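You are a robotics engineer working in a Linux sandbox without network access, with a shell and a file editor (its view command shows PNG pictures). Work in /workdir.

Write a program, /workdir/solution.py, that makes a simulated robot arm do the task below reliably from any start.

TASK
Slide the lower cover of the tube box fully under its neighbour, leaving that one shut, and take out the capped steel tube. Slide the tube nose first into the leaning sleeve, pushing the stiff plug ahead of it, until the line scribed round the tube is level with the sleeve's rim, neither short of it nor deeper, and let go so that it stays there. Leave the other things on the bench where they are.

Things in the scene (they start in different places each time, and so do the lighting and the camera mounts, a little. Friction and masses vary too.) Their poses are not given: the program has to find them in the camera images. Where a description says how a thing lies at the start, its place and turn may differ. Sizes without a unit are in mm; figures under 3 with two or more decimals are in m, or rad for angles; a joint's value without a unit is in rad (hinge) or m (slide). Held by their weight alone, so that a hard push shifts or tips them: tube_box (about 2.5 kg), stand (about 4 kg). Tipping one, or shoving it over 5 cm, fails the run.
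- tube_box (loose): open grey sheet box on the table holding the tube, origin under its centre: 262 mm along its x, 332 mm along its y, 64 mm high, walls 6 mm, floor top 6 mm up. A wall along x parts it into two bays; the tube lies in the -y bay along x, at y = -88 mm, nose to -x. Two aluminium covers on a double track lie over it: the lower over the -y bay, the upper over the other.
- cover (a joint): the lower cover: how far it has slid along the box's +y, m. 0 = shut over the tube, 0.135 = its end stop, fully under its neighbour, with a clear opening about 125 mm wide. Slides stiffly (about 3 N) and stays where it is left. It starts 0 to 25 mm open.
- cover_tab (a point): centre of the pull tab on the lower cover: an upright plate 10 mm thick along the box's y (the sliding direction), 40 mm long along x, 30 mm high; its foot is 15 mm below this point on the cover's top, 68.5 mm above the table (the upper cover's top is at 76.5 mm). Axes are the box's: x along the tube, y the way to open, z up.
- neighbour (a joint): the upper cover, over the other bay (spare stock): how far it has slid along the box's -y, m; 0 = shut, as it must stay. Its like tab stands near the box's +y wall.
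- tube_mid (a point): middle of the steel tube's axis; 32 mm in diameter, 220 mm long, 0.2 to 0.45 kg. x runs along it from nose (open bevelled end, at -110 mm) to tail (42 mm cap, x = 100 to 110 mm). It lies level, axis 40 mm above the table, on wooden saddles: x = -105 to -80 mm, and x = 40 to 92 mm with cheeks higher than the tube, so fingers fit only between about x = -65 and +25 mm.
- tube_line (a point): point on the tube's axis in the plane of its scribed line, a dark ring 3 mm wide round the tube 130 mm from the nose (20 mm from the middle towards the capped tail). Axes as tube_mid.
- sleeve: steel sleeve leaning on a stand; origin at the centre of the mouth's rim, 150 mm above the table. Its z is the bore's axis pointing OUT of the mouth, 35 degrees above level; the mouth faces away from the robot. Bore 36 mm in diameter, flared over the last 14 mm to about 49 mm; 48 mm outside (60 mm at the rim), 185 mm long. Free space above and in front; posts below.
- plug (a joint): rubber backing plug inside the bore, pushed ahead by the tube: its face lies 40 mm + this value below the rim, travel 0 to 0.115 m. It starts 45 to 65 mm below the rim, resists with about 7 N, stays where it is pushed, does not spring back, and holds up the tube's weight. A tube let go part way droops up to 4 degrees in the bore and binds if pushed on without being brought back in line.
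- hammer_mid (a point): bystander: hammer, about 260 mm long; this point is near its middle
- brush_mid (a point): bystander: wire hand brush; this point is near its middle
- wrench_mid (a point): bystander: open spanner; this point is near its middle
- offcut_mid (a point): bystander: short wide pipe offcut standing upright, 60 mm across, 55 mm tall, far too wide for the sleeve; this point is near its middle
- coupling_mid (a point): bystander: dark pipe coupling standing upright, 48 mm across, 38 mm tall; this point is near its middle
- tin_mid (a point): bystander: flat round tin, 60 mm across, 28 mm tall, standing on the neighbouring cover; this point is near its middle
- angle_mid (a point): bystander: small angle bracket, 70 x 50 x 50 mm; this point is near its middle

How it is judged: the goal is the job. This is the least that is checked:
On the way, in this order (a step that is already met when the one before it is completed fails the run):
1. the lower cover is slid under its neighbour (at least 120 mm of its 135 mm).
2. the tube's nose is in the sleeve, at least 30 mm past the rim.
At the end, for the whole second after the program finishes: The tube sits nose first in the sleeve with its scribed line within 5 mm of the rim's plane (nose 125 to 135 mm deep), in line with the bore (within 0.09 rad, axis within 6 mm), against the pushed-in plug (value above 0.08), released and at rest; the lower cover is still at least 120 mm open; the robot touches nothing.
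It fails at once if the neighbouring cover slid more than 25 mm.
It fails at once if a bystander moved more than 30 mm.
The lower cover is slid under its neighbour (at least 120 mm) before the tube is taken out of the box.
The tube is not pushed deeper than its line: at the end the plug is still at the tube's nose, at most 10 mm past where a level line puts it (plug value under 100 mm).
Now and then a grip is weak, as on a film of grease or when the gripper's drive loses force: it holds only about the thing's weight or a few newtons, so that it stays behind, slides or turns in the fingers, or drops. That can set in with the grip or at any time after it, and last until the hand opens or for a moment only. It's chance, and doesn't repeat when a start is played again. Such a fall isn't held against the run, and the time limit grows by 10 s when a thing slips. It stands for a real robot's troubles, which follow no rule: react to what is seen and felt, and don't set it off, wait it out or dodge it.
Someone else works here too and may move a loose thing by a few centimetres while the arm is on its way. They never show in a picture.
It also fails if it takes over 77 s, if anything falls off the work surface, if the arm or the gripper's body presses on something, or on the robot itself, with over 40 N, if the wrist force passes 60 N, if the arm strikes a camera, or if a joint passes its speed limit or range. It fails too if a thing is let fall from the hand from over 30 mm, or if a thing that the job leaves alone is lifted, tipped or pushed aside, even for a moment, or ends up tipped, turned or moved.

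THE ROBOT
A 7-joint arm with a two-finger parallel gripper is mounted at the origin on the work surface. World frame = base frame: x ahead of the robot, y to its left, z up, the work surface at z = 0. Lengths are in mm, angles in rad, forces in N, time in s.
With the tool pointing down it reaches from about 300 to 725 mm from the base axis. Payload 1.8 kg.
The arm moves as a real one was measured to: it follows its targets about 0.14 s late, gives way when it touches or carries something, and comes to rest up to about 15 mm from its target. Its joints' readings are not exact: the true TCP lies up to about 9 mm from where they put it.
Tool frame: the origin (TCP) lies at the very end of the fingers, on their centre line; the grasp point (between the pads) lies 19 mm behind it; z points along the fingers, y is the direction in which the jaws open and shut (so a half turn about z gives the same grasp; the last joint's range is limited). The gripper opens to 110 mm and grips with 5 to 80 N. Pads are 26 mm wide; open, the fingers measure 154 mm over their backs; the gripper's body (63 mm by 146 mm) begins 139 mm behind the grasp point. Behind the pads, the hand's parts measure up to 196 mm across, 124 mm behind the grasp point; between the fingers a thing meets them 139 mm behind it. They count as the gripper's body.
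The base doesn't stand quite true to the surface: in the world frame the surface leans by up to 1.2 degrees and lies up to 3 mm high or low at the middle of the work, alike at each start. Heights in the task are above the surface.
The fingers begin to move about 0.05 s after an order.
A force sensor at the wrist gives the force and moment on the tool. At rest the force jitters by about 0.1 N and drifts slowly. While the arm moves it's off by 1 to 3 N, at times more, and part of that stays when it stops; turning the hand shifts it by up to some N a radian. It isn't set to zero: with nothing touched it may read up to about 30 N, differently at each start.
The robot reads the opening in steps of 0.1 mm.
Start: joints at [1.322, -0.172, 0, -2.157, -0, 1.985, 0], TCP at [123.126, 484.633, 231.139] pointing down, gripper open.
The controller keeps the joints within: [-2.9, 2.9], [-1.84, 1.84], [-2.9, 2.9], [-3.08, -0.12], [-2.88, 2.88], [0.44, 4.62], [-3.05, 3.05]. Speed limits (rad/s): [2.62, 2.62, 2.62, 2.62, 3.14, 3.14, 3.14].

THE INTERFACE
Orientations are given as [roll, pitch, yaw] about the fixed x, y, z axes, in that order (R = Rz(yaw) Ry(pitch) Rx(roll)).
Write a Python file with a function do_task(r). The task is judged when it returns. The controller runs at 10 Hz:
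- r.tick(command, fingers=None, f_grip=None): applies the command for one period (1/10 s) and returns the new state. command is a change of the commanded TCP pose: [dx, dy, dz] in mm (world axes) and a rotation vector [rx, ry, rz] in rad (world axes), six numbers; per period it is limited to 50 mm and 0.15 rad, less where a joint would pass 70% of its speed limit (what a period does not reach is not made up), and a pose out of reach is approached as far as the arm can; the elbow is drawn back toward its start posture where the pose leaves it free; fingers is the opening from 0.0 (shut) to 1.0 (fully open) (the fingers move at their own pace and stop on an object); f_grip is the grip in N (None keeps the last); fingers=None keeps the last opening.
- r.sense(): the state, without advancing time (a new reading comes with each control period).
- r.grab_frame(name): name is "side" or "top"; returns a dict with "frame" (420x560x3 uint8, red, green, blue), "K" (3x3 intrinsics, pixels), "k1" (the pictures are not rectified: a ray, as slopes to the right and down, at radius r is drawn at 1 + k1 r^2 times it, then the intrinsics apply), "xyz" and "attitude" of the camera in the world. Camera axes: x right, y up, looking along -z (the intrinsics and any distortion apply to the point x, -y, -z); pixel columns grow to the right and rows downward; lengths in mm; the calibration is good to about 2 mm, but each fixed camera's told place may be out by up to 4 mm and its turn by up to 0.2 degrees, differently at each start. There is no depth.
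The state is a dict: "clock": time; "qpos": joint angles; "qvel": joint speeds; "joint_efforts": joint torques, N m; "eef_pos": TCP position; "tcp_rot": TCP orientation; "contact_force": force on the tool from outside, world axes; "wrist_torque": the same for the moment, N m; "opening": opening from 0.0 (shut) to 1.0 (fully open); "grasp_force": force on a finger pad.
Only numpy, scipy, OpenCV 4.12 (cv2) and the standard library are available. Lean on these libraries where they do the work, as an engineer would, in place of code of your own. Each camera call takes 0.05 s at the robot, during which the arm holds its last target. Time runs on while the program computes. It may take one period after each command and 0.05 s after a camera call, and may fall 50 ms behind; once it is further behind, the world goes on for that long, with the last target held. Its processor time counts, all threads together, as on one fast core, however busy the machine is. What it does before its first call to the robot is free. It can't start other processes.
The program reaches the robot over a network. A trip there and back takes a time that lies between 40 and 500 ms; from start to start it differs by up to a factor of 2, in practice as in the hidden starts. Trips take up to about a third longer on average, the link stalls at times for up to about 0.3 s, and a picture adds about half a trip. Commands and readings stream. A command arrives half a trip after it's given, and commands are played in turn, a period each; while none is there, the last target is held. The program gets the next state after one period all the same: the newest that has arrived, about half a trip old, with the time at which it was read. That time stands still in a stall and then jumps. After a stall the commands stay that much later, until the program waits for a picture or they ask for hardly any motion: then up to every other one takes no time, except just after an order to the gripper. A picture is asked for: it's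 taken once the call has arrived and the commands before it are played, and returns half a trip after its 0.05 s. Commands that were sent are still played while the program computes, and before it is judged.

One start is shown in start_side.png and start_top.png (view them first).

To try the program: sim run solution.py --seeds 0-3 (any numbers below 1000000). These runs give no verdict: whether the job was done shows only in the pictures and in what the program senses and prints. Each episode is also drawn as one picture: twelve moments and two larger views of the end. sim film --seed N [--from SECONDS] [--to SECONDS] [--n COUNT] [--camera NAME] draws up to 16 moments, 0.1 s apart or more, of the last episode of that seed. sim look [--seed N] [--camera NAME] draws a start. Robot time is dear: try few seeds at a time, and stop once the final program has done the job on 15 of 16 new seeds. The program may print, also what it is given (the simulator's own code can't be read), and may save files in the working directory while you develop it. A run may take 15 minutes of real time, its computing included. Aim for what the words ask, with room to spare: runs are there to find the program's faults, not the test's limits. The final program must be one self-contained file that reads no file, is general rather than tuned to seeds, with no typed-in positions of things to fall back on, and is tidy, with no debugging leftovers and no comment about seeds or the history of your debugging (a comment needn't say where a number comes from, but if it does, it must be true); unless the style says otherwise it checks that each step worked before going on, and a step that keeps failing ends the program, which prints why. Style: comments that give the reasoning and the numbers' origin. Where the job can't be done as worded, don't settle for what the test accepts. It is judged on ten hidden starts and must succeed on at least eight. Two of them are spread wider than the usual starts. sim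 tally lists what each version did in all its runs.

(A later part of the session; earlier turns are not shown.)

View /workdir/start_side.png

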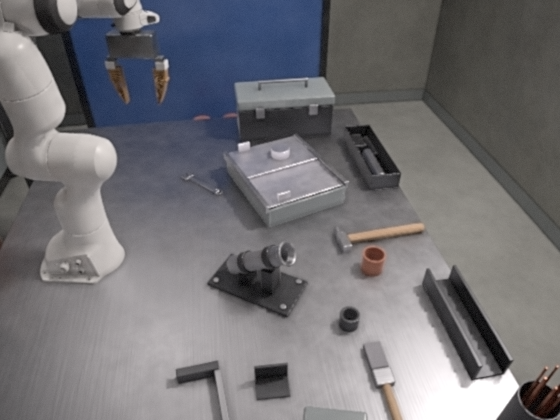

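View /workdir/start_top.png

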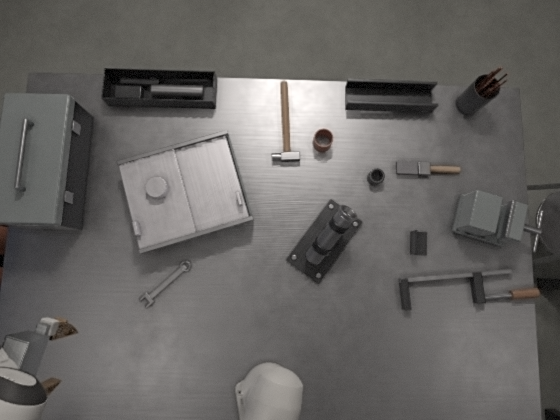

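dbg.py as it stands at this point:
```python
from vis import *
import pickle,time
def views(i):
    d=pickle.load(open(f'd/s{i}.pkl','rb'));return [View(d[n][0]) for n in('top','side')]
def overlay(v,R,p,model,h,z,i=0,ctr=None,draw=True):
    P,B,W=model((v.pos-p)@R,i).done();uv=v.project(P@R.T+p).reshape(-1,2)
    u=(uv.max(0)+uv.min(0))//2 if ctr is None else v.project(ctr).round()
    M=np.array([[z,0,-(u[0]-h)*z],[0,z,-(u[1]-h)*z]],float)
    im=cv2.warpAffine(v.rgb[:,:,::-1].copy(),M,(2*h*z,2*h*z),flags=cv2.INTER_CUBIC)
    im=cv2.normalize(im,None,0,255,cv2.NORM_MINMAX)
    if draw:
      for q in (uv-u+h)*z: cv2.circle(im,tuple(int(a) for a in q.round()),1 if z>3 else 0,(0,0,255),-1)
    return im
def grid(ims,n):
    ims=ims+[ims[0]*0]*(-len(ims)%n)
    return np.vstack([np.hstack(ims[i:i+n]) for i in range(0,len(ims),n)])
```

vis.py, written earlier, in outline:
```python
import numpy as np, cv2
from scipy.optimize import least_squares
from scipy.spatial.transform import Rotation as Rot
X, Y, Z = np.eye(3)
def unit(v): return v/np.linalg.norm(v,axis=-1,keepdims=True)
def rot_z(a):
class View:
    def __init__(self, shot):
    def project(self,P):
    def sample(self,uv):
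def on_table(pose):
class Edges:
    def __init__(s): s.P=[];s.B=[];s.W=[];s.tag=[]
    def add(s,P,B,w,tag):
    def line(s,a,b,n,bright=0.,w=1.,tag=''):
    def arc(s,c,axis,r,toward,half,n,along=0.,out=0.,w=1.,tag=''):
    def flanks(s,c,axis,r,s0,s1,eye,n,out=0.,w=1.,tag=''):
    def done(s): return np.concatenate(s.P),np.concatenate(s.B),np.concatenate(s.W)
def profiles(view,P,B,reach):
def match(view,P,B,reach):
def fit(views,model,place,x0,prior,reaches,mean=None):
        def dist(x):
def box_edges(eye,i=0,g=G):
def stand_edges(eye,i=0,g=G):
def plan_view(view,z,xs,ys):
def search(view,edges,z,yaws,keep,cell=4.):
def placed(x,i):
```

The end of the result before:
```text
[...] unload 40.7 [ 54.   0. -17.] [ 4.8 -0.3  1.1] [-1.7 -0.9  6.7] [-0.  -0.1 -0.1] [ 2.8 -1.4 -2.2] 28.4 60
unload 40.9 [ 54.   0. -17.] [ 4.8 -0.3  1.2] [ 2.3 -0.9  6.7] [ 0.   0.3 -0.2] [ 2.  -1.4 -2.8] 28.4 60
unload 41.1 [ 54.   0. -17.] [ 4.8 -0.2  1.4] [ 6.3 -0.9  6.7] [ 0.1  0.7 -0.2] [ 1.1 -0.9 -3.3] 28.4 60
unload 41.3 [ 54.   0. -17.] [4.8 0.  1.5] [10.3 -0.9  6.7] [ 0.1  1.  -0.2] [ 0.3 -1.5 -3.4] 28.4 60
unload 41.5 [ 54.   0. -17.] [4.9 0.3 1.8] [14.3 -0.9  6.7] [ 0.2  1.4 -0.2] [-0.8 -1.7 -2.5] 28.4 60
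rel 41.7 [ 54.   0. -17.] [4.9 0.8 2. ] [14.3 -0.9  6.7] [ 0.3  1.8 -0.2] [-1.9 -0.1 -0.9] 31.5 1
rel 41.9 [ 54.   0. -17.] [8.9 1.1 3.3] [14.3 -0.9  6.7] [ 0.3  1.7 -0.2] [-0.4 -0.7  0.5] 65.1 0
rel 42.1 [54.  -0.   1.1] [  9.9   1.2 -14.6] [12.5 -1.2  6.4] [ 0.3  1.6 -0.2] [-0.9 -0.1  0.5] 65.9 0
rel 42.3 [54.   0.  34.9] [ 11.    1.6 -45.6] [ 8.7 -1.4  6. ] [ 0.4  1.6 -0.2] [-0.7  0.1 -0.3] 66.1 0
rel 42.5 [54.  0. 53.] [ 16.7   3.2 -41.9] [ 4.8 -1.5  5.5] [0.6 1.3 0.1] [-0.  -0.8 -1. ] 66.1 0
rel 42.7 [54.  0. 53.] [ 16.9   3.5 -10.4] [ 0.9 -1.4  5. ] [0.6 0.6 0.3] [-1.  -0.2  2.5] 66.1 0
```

```bash
cd /workdir; sim tally | tail -3; cat > s3.py <<'E'
from dbg import *
ims=[];im2=[]
for s in(1,2,6):
    log,pics,xb,xs=pickle.load(open(f'd/e2_{s}.pkl','rb'));R,p=on_table(xs);print([q[0] for q in pics])
    for k in(7,9,10,13):
        V=[View(a) for a in pics[k][1]]
        for i in(0,1): ims.append(overlay(V[i],*placed(xs,i),stand_edges,80,3,ctr=p+R@[60,0,190],draw=k==7))
    R,p=on_table(xb)
    for k in(1,3):
        V=[View(a) for a in pics[k][1]]
        for i in(0,1): im2.append(overlay(V[i],*placed(xb,i),box_edges,80,3,ctr=p+R@[0,-50,100]))
cv2.imwrite('d/a.png',grid(ims[:16],4));cv2.imwrite('d/b.png',grid(im2+ims[16:20],4))
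E
python3 s3.py
```

View /workdir/d/a.png

View /workdir/d/b.png

```text
version 3, run1.py: 1 runs, on seeds 0; peak wrist force 5 N, highest fall 0 mm, largest shift of a thing to be left alone 36 mm
version 4, run2.py: 3 runs, on seeds 1-2,6; peak wrist force 19 N, highest fall 1 mm, largest shift of a thing to be left alone 44 mm
The program as it stands hasn't run.
['', 'go', 'push', 'push2', 'back', 'close', 'lift', 'carry', 'near', 'ins', 'rel', 'regrip', 'ins2', 'rel']
['', 'go', 'push', 'push2', 'back', 'close', 'lift', 'carry', 'near', 'ins', 'rel', 'regrip', 'ins2', 'rel']
['', 'go', 'push', 'push2', 'back', 'close', 'lift', 'carry', 'near', 'ins', 'rel', 'regrip', 'ins2', 'rel']
```

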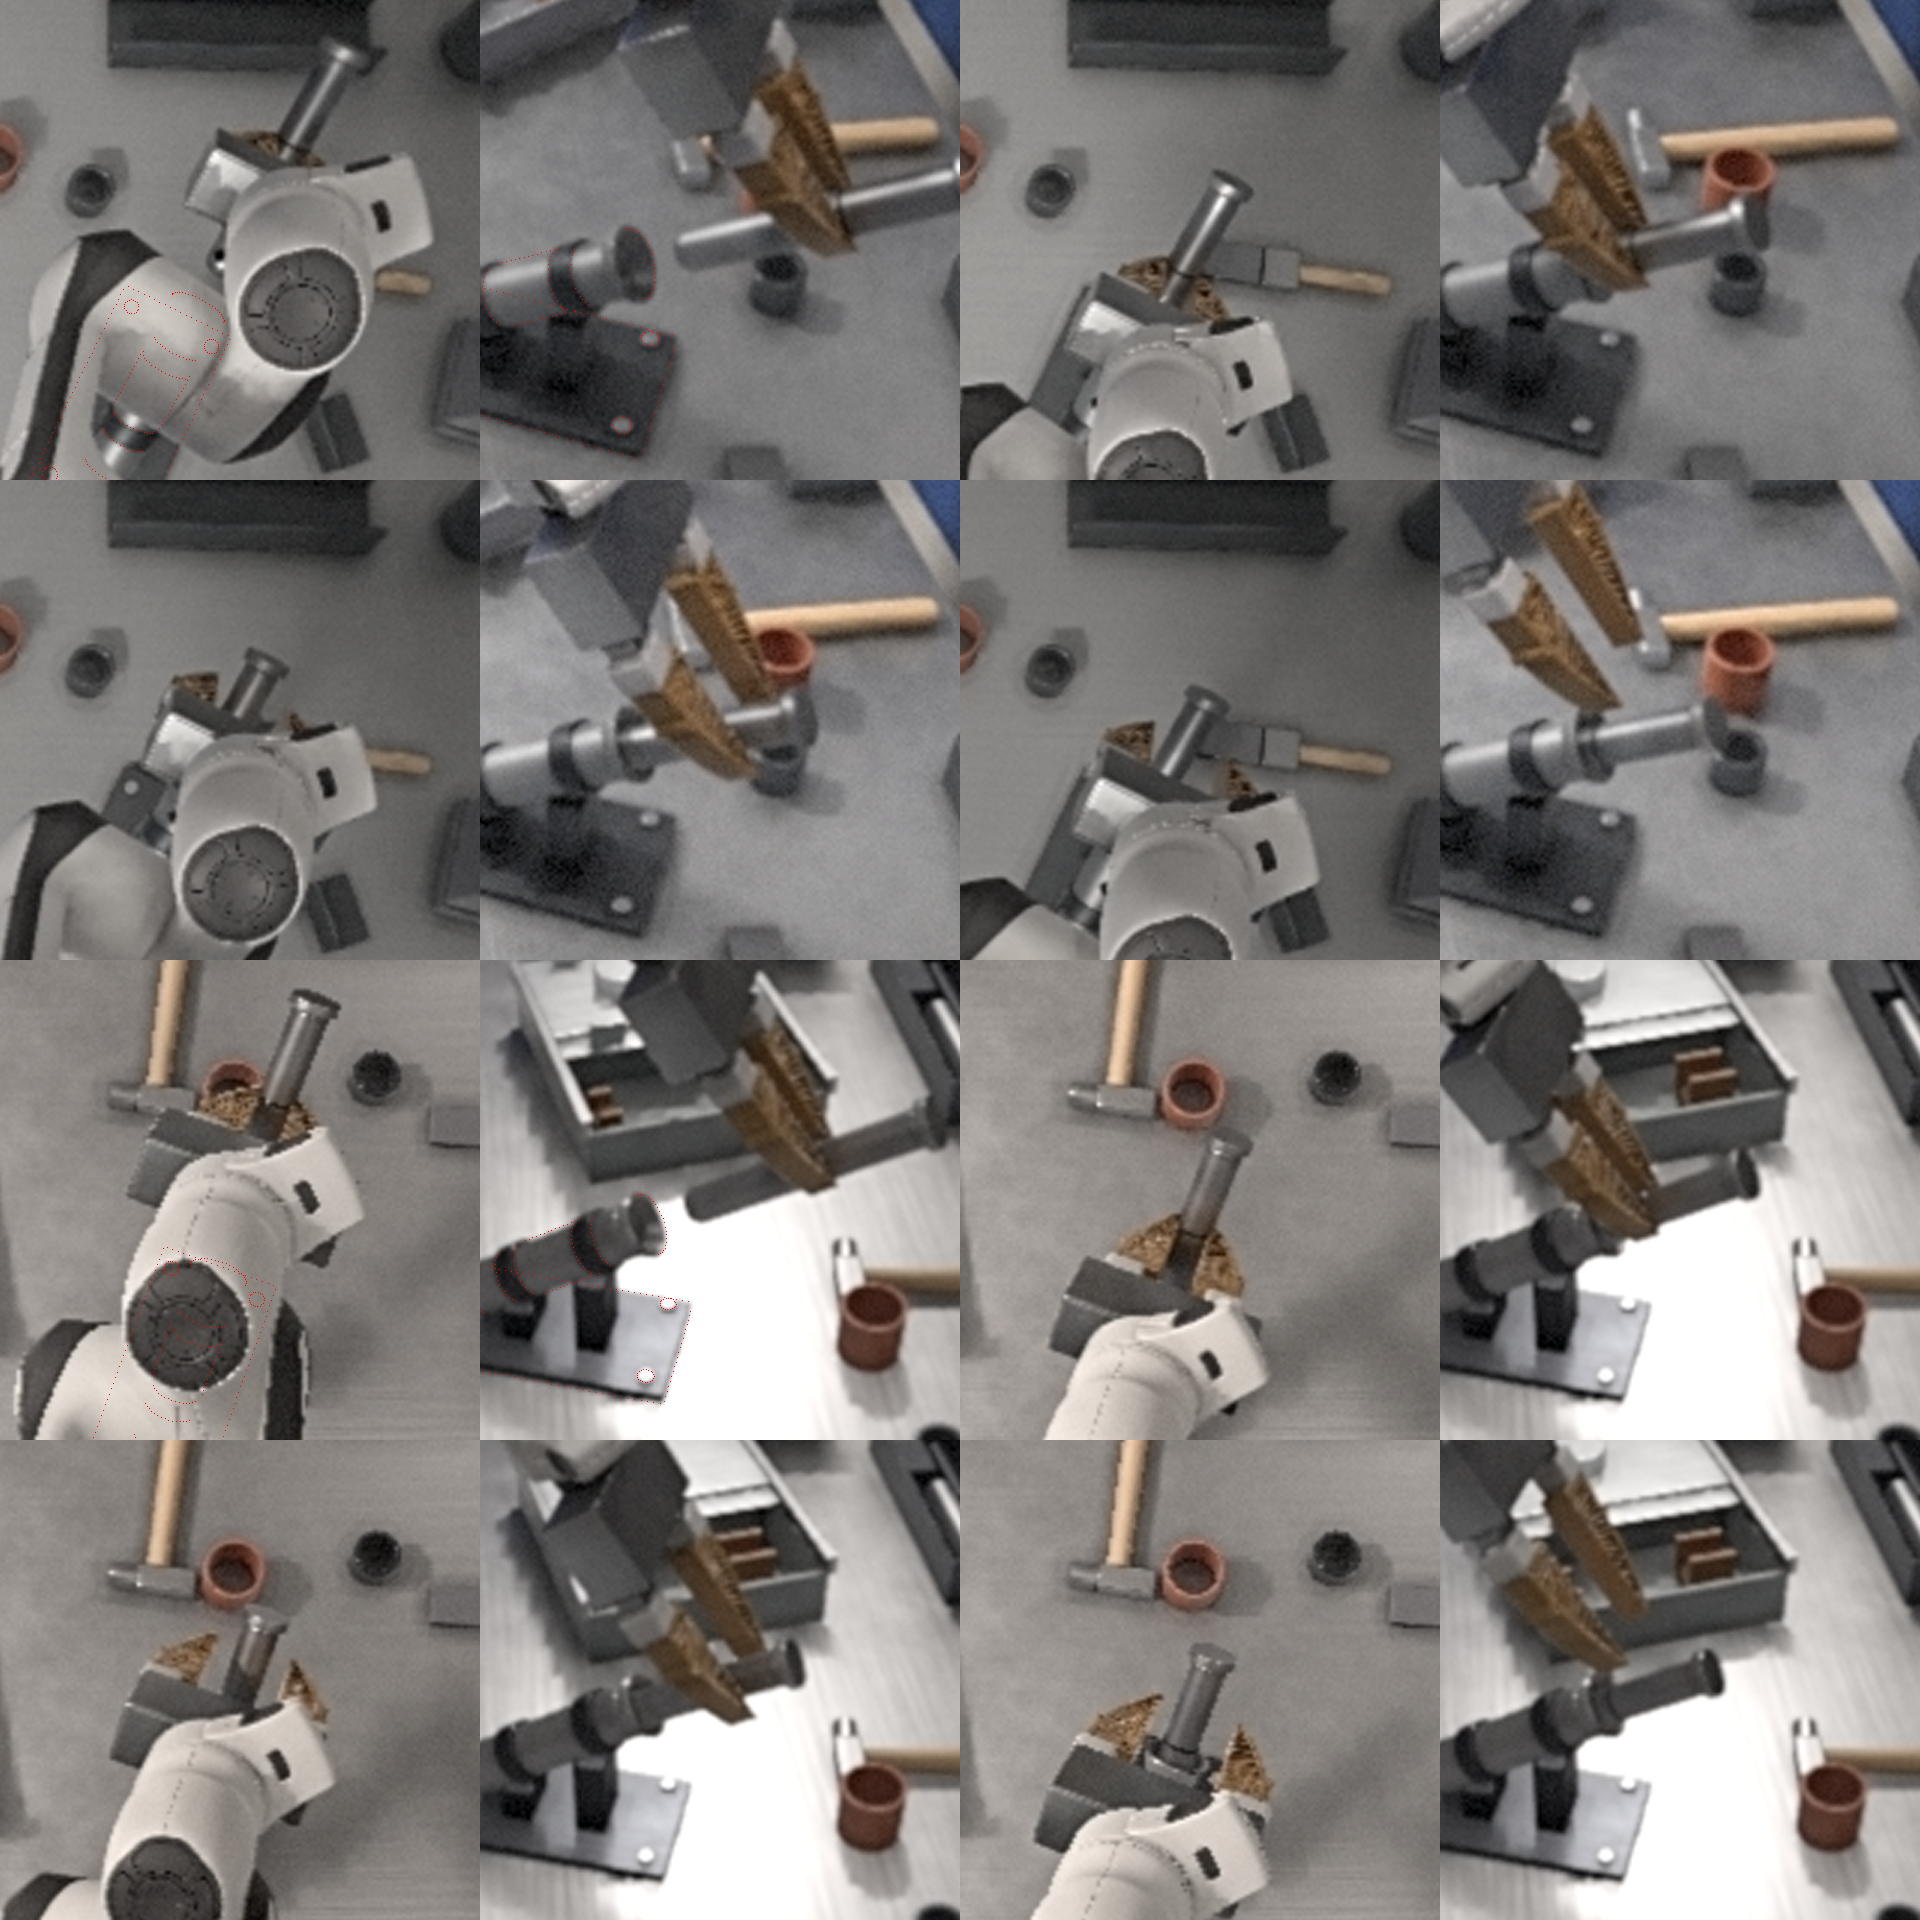

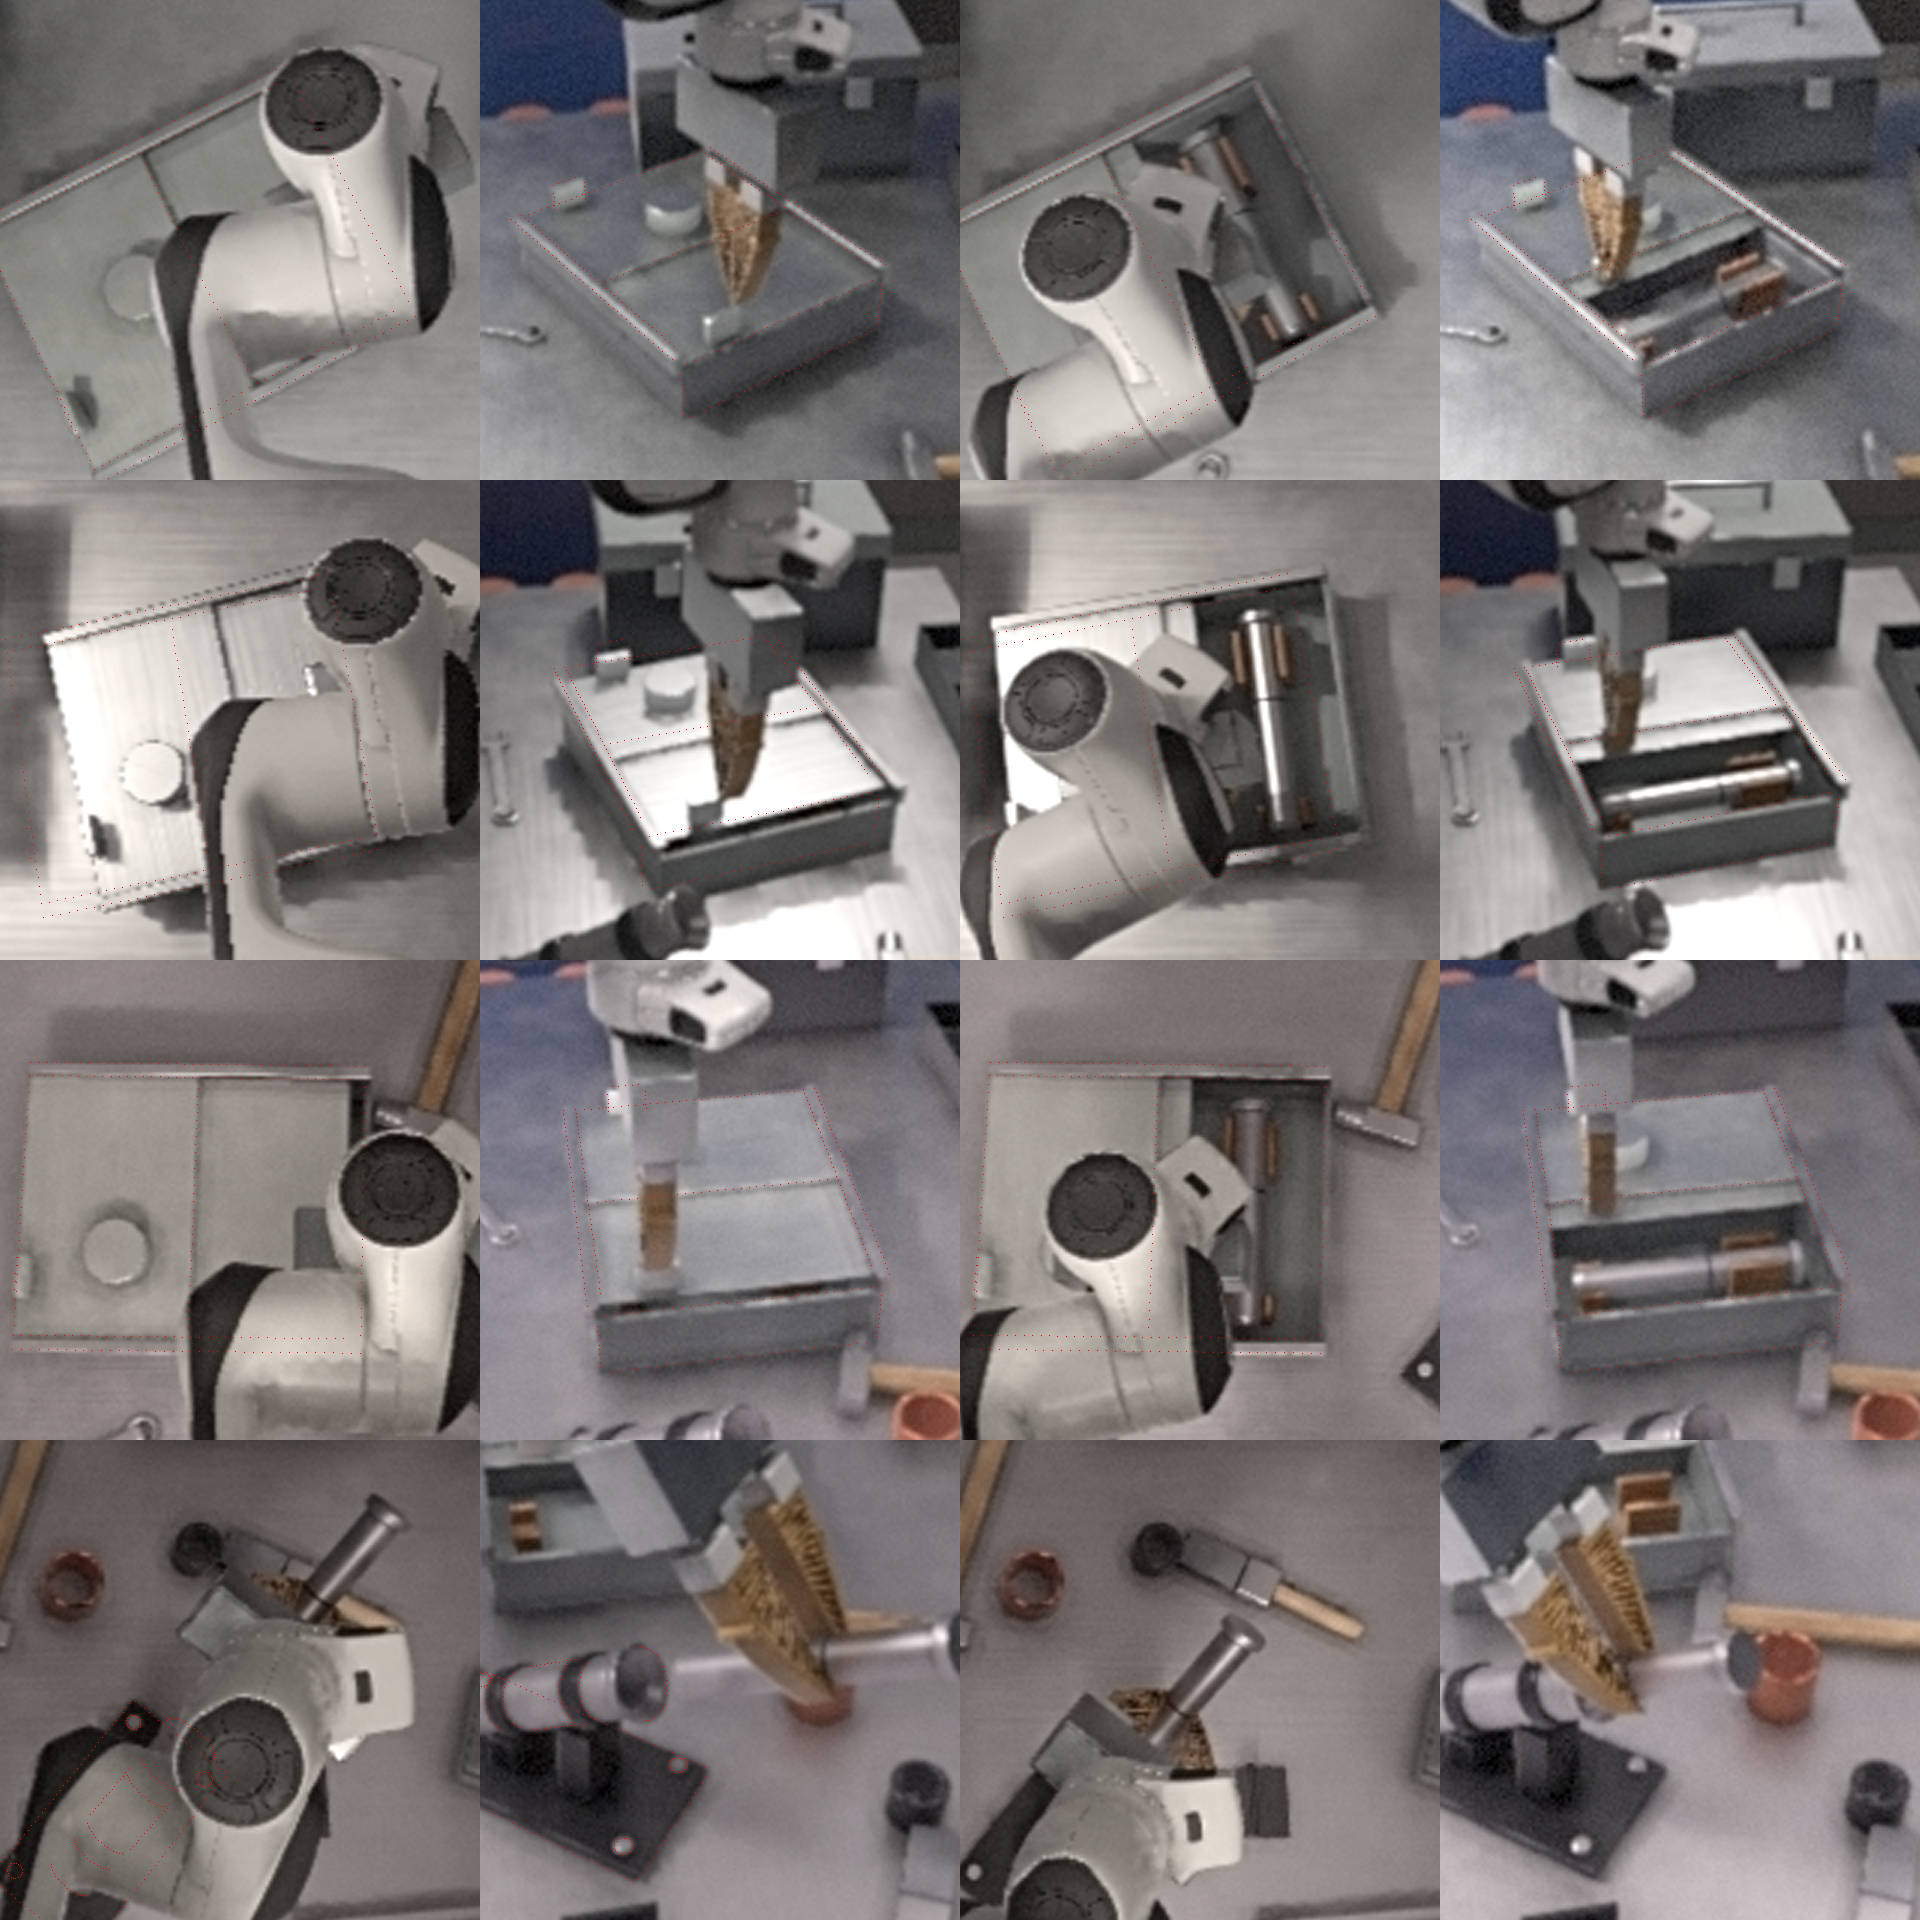

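```bash
cd /workdir; cat > idn.py <<'E'
import pickle
from vis import *
np.set_printoptions(precision=3,suppress=True,linewidth=200)
DH=[(0,333,0),(0,0,-1),(0,316,1),(82.5,0,1),(-82.5,384,-1),(0,0,1),(88,0,1)]
def chain(q):
    R=np.eye(3);p=np.zeros(3);o=[];z=[]
    for (a,d,al),t in zip(DH,q):
        p=p+a*R[:,0];R=R@np.array([[1,0,0],[0,1-abs(al),-al],[0,al,1-abs(al)]])@rot_z(t);p=p+d*R[:,2];o.append(p);z.append(R[:,2])
    return np.array(o),np.array(z),R
def jac(q,tcp):
    o,z,_=chain(q);return np.r_[np.cross(z,tcp-o).T,z.T]
for sd in(1,2,6):
    log,pics,xb,xs=pickle.load(open(f'd/e2_{sd}.pkl','rb'))
    for k in(0,100,250):
        s=log[k][3];o,z,R=chain(s['qpos']);print((s['eef_pos']-o[-1])@R,s['qpos'])
    print('grab',[round(b[3]['clock']-a[3]['clock'],2) for a,b in zip(log,log[1:]) if abs(b[3]['clock']-a[3]['clock']-.1)>.03])
    A=[];b=[]
    for k in range(6,len(log)-1):
        t,c,rv,s,tr=log[k]
        if t not in('go','down','back','desc','carry','near','rel') or abs(s['clock']-log[k-5][3]['clock']-.5)>.03:continue
        J=jac(s['qpos'],s['eef_pos']);qd=(log[k+1][3]['qpos']-log[k-1][3]['qpos'])/.2
        if np.abs(qd).max()<.02:continue
        C=[log[k-j][1]+log[k-j][4] for j in range(6)]
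        F=np.array([0,0,-3.5]) if t in('carry','near') else np.zeros(3)
        A.append(np.c_[J[:3]*np.tanh(qd/.01),J[:3]*(-(J[:3].T@F)/1000),np.array([C[0]-C[j] for j in range(1,6)]).T,np.eye(3)]);b.append(C[0]-s['eef_pos'])
    A=np.vstack(A);b=np.concatenate(b);x=np.linalg.solve(A.T@A+np.diag([1e4]*7+[1e6]*7+[0]*8),A.T@b);print('c',x[:7]*1e3,'1/K',x[7:14]*1e3,'lag',x[14:19],x[19:],'rms',(A@x-b).std())
    q=np.array([l[3]['qpos'] for l in log]);
E
python3 idn.py
```

```text
[  0.   -0.  348.3] [ 1.322 -0.171 -0.001 -2.156 -0.     1.985 -0.   ]
[  0.   -0.  348.3] [ 0.461  0.01   0.043 -2.356  0.015  2.377 -0.017]
[  0.   -0.  348.3] [-0.394  0.111 -0.063 -2.225  0.1    2.942 -0.091]
grab [0.58, 0.34, 0.34, 0.35, 0.05, 0.15, 0.36, 0.37, 0.55, 0.06, 0.14, 0.43, 0.36, 0.35, 0.35, 0.33]
c [-3.384  8.613 -2.201  8.534 10.336  7.822 -0.   ] 1/K [ 0.     5.822  1.212 -2.05  -0.136  6.402  0.   ] lag [-2.184  2.475 -1.142  1.162 -0.362] [ 0.48  -1.815  4.194] rms 3.916383815024555
[ -0.   -0.  348.3] [ 1.322 -0.171 -0.001 -2.156 -0.     1.985 -0.   ]
[ -0.   -0.  348.3] [ 0.44   0.12   0.042 -2.217  0.007  2.346  0.276]
[  0.   -0.  348.3] [-0.247 -0.26  -0.001 -2.612 -0.263  2.955  0.354]
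grab [0.62, 0.0, 0.21, 0.51, 0.43, 0.43, 0.0, 0.2, 0.0, 0.22, 0.54, 0.43, 0.0, 0.2, 0.73, 0.06, 0.14, 0.43, 0.0, 0.0, 0.29, 0.04, 0.16, 0.62, 0.0, 0.2, 0.63, 0.42, 0.06, 0.14, 0.43, 0.05, 0.0, 0.25]
c [-2.362  5.114 -4.006  6.004  1.208 -1.112 -0.   ] 1/K [ 0.    10.858 -0.996 -0.182 -0.1   -3.022  0.   ] lag [-0.004  0.469  0.228  0.369 -0.125] [0.38  1.342 3.313] rms 3.7766746209428335
[  0.   -0.  348.3] [ 1.322 -0.171 -0.001 -2.156  0.     1.985  0.   ]
[ -0.   -0.  348.3] [ 0.217 -0.115  0.045 -2.505  0.028  2.398  0.232]
[  0.   -0.  348.3] [-0.532 -0.079  0.002 -2.437 -0.353  2.946  0.467]
grab [0.05, 0.0, 0.25, 0.73, 0.4, 0.51, 0.38, 0.04, 0.0, 0.26, 0.45, 0.0, 0.21, 0.52, 0.61, 0.01, 0.19, 0.46, 0.44, 0.38, 0.39, 0.38, 0.01, 0.2]
c [-11.902   3.11  -16.104   2.026  14.632  -0.291  -0.   ] 1/K [ 0.    13.011  3.91  -8.819 -0.937 12.256  0.   ] lag [ 0.154 -0.242  1.678 -1.402  0.846] [ 2.05  -3.438  2.674] rms 5.6852770032256155
```

```bash
cd /workdir; python3 -c "import matplotlib" ; cat > idn2.py <<'E'
exec(open('idn.py').read().split('for sd')[0])
def cmds(log):
    if len(log[0])==4: return [(l[1],Rot.from_rotvec(l[2])) for l in log]
    out=[];rt=np.zeros(3);hist=[(log[0][3]['eef_pos'],Rot.from_euler('xyz',log[0][3]['tcp_rot']))]*7;t=0
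    for tag,p,rv,s,tr in log:
        R=Rot.from_rotvec(rv);out.append((p+tr,Rot.from_rotvec(rt)*R));hist=hist[1:]+[(p,R)]
        if s['clock']>t:
            Rm=Rot.from_euler('xyz',s['tcp_rot'])
            E=np.array([np.r_[a-s['eef_pos'],(b*Rm.inv()).as_rotvec()*300] for a,b in hist[1:6]])
            d=np.diff(E,axis=0);u=np.clip(-(E[:-1]*d).sum(1)/((d*d).sum(1)+1e-9),0,1);C=E[:-1]+u[:,None]*d
            e=C[np.argmin((C*C).sum(1))];rt=rt+(0 if tag=='unload' else .154)*np.clip(e[3:]/300,-.02,.02)
        t=s['clock']
    return out
W=[]
for f in('e1','e2_1'):
    log=pickle.load(open(f'd/{f}.pkl','rb'))[0][:270];C=cmds(log);E=[];Q=[]
    for k in range(2,len(log)):
        s=log[k][3];J=jac(s['qpos'],s['eef_pos']);p,R=C[k-2]
        e=np.r_[p-s['eef_pos'],(R*Rot.from_euler('xyz',s['tcp_rot']).inv()).as_rotvec()]
        E.append(np.linalg.pinv(J)@e);Q.append((s['qpos']-log[k-1][3]['qpos'])*10)
    E=np.array(E);Q=np.array(Q);im=np.full((7*180,900,3),255,np.uint8)
    for j in range(7):
        y=j*180+90;x=np.arange(len(E))*3.3
        for v in(-60,-30,0,30,60):cv2.line(im,(0,y+v),(900,y+v),(200,200,200) if v else (0,0,0))
        cv2.polylines(im,[np.c_[x,y-np.clip(E[:,j]*3000,-88,88)].astype(np.int32)],0,(0,0,255));cv2.polylines(im,[np.c_[x,y-60*np.tanh(Q[:,j]/.1)].astype(np.int32)],0,(255,0,0))
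    W.append(im)
cv2.imwrite('d/a.png',np.hstack(W))
E
python3 idn2.py
```

View /workdir/d/a.png

```text
Traceback (most recent call last):
  File "<string>", line 1, in <module>
    import matplotlib
ModuleNotFoundError: No module named 'matplotlib'
```

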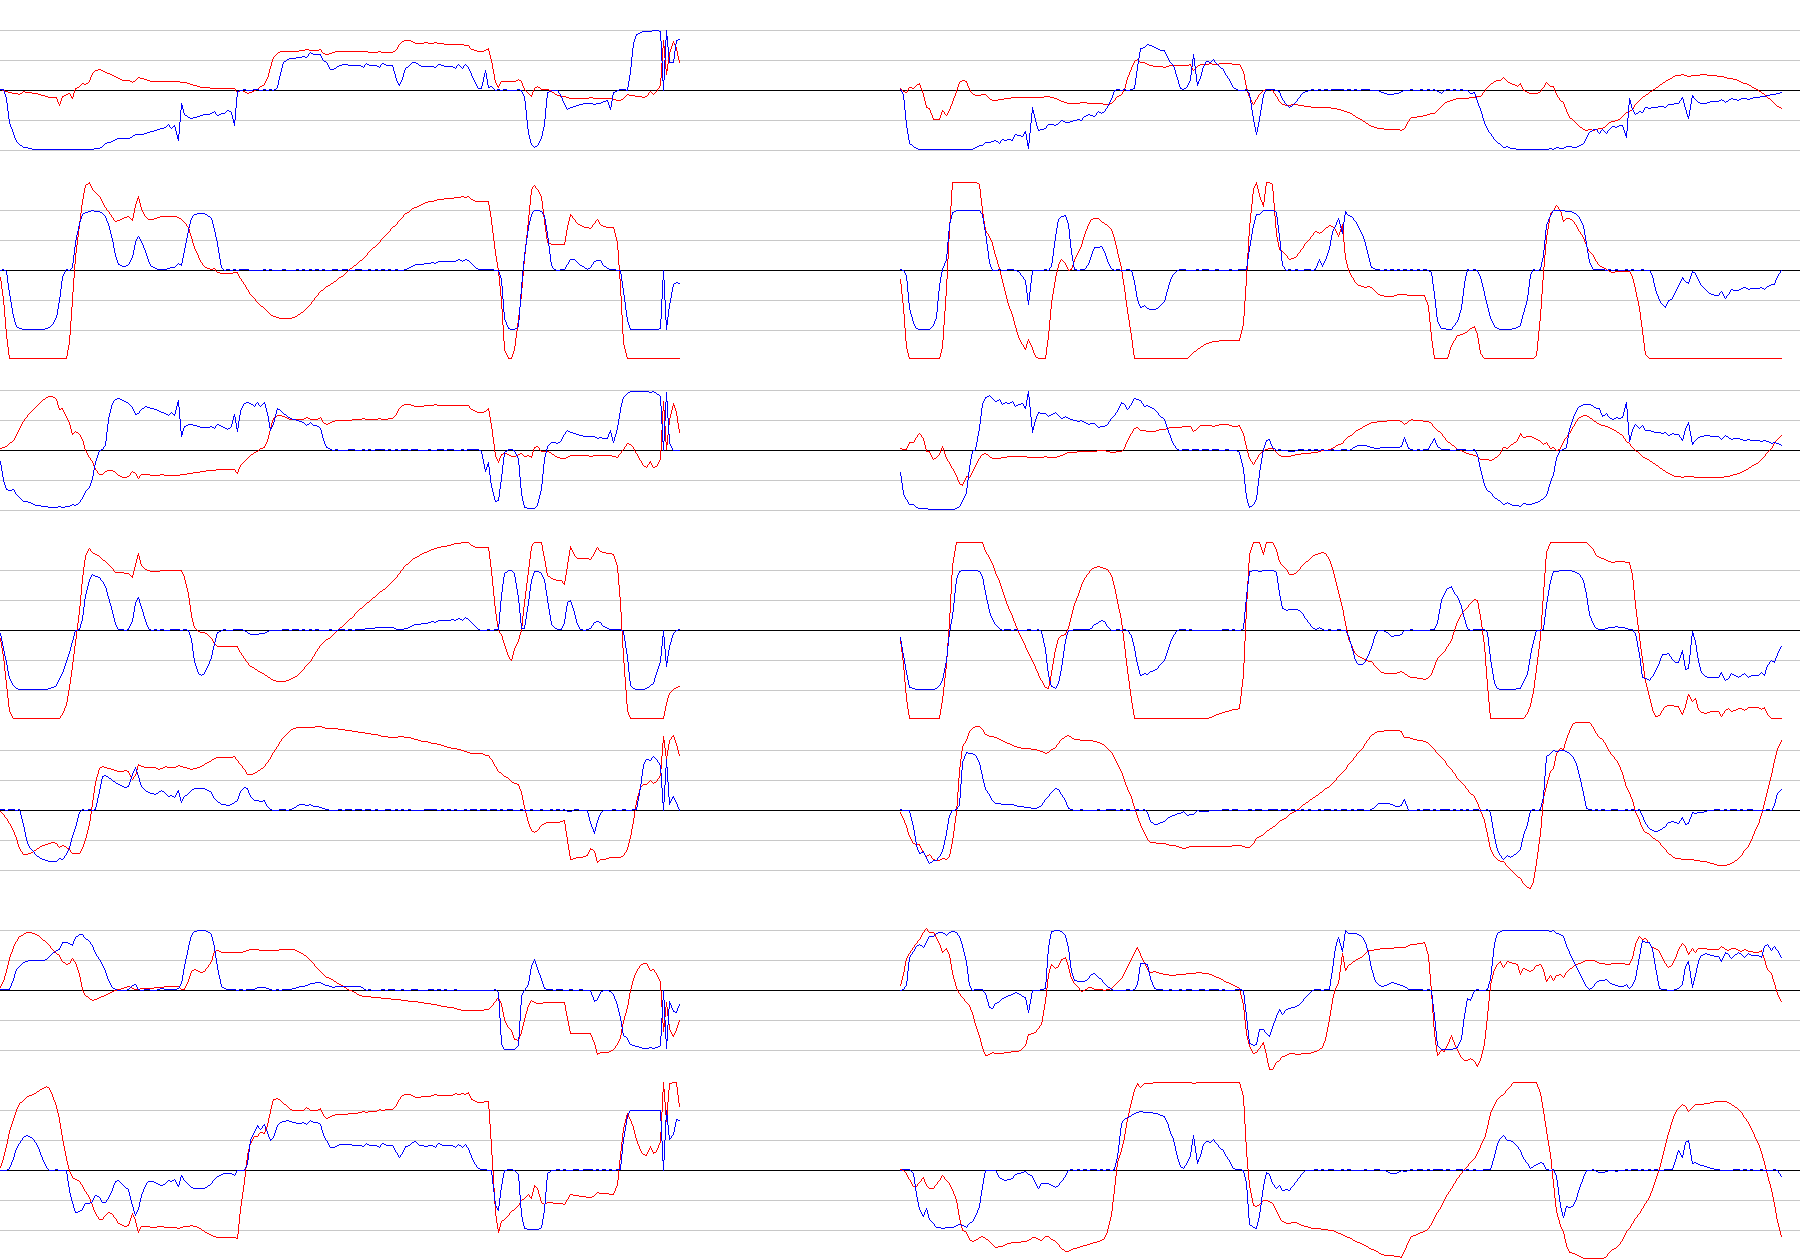

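```bash
cd /workdir; cat > h1.py <<'E'
from dbg import *
import copy
np.set_printoptions(precision=1,suppress=True,linewidth=200)
def tint(v):
    v=copy.copy(v);f=v.rgb.astype(np.float32)+12;v.grey=np.log(f[...,0]/f[...,2]);return v
def mk(L,r,op):
  def hand(eye,i):
    e=Edges()
    if i==0: e.arc(-L*Z,Z,r,X,np.pi,16,out=1);return e
    prof=np.array([[0,6],[-38,22],[-70,34]]);h=op/2
    view=unit(eye);across=unit(np.cross(view,Z));across=across*np.sign(across[0])
    for s in(-1,1):
        sy=s*np.sign(across[1])
        pts=[np.array([s*13,sy*(h+t),z]) for z,t in prof]
        for a,b in zip(pts,pts[1:]):e.line(a,b,2,-s*across)
    y=np.sign(eye[1])*(h+6);e.line([-11,y,0],[11,y,0],2,-Z,w=2)
    return e
  return hand
ims=[]
for f in('e1','e2_1','e2_2','e2_6'):
    log,pics,xb,xs=pickle.load(open(f'd/{f}.pkl','rb'))
    V0=[View(a) for a in pics[0][1]];xb=locate(V0,box_edges,77)[0][0]
    for t,sh,st in pics[1:9]:
        V=[View(a) for a in sh];V[1]=tint(V[1]);R=Rot.from_euler('xyz',st['tcp_rot']).as_matrix();p=st['eef_pos'];c=xs if t in('carry','near') else xb
        m=mk(425,38,st['opening']*110)
        pl=lambda x,i:(R,p+x+c[3+3*i:6+3*i])
        x,sc,C=fit(V,m,pl,np.zeros(3),np.full(3,8.),(8,6,4,3,2))
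        P,B,W=m(0,0).done();R_,p_=pl(x,0);d=match(V[0],P@R.T+p_,B@R.T,3)[3]
        print(f,t,x,sc,'%.2f'%np.median(d),np.sqrt(np.diag(C)))
        if t in('go','fix','back','carry'):ims+=[overlay(V[i],*pl(x,i),m,35,4,i) for i in(0,1)]
cv2.imwrite('d/a.png',grid(ims,6))
E
python3 h1.py
```

View /workdir/d/a.png

```text
e1 fix [-5.5  1.7 -1.3] [0.3 0.6] -0.08 [0.8 0.8 1.3]
e1 down [-3.9  3.4  0.6] [0.2 0.6] -0.05 [0.8 1.  1.7]
e1 hold [-2.3  3.3 -3.8] [0.3 0.6] -0.25 [0.9 1.2 1.8]
e1 back [-3.2  1.7  0.5] [0.2 0.5] -0.33 [1. 1. 2.]
e1 away [-4.   3.1 -3.6] [0.2 0.8] -0.43 [0.6 1.4 1.6]
e2_1 go [-4.   3.1  3.3] [0.3 0.7] -0.08 [0.6 0.9 1.6]
e2_1 push [-3.4 -1.7  7.3] [0.2 0.6] -1.32 [0.9 1.2 2.1]
e2_1 push2 [-2.8  0.6  8. ] [0.2 0.7] 0.16 [0.8 1.3 2.1]
e2_1 back [ 2.8  2.8 -5.9] [0.3 0.8] -0.28 [0.7 1.3 1.8]
e2_1 close [ 1.3  2.2 -2.1] [0.3 0.5] -0.29 [0.9 1.4 2.1]
e2_1 lift [-3.   0.   7.7] [0.2 0.8] -0.67 [0.8 1.2 1.9]
e2_1 carry [-3.9 -2.4  2.6] [0.5 0.3] 0.06 [0.6 0.6 1.2]
e2_1 near [-1.7 -4.6 -0.9] [0.5 0.3] -0.16 [0.7 0.6 1.5]
e2_2 go [-0.3  3.1  0.1] [0.2 0.5] -0.75 [1.1 0.9 1.5]
e2_2 push [ 3.6  2.  -0.5] [0.3 0.6] -0.71 [0.9 1.2 1.9]
e2_2 push2 [ 3.7  5.2 -0.8] [0.3 0.5] -1.94 [0.9 1.3 2.3]
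e2_2 back [  6.2   6.3 -10.3] [0.3 0.6] -2.75 [1.  1.3 2.1]
e2_2 close [3.4 3.9 0.7] [0.3 0.6] 0.14 [0.9 1.3 2.2]
e2_2 lift [  4.7   9.7 -15.1] [0.3 0.6] -0.64 [1.  1.3 1.8]
e2_2 carry [ 6.7  5.4 -9.9] [0.5 0.3] -0.06 [0.6 0.6 1.6]
e2_2 near [ 6.5  4.  -9.6] [0.5 0.3] -0.01 [0.6 0.6 1.6]
e2_6 go [-6.7  4.3 -2.2] [0.3 0.6] -1.30 [0.7 1.  1.4]
e2_6 push [-1.5  3.6 -3.8] [0.2 0.4] -0.16 [1.1 0.9 2. ]
e2_6 push2 [-3.4  5.1 -3.5] [0.2 0.3] 0.02 [1.1 1.1 2.1]
e2_6 back [ -0.7   6.5 -12.5] [0.2 0.7] -0.76 [0.8 0.9 1.6]
e2_6 close [-4.6  4.5 -9.8] [0.3 0.4] -0.95 [1.1 1.2 1.9]
e2_6 lift [ -3.    5.7 -11.5] [0.2 0.7] -0.79 [0.9 1.  1.4]
e2_6 carry [  4.4  -0.9 -21. ] [0.5 0.3] -0.08 [0.6 0.6 1.2]
e2_6 near [  3.3   2.6 -11.9] [0.6 0.4] 0.06 [0.6 0.5 1.1]
```

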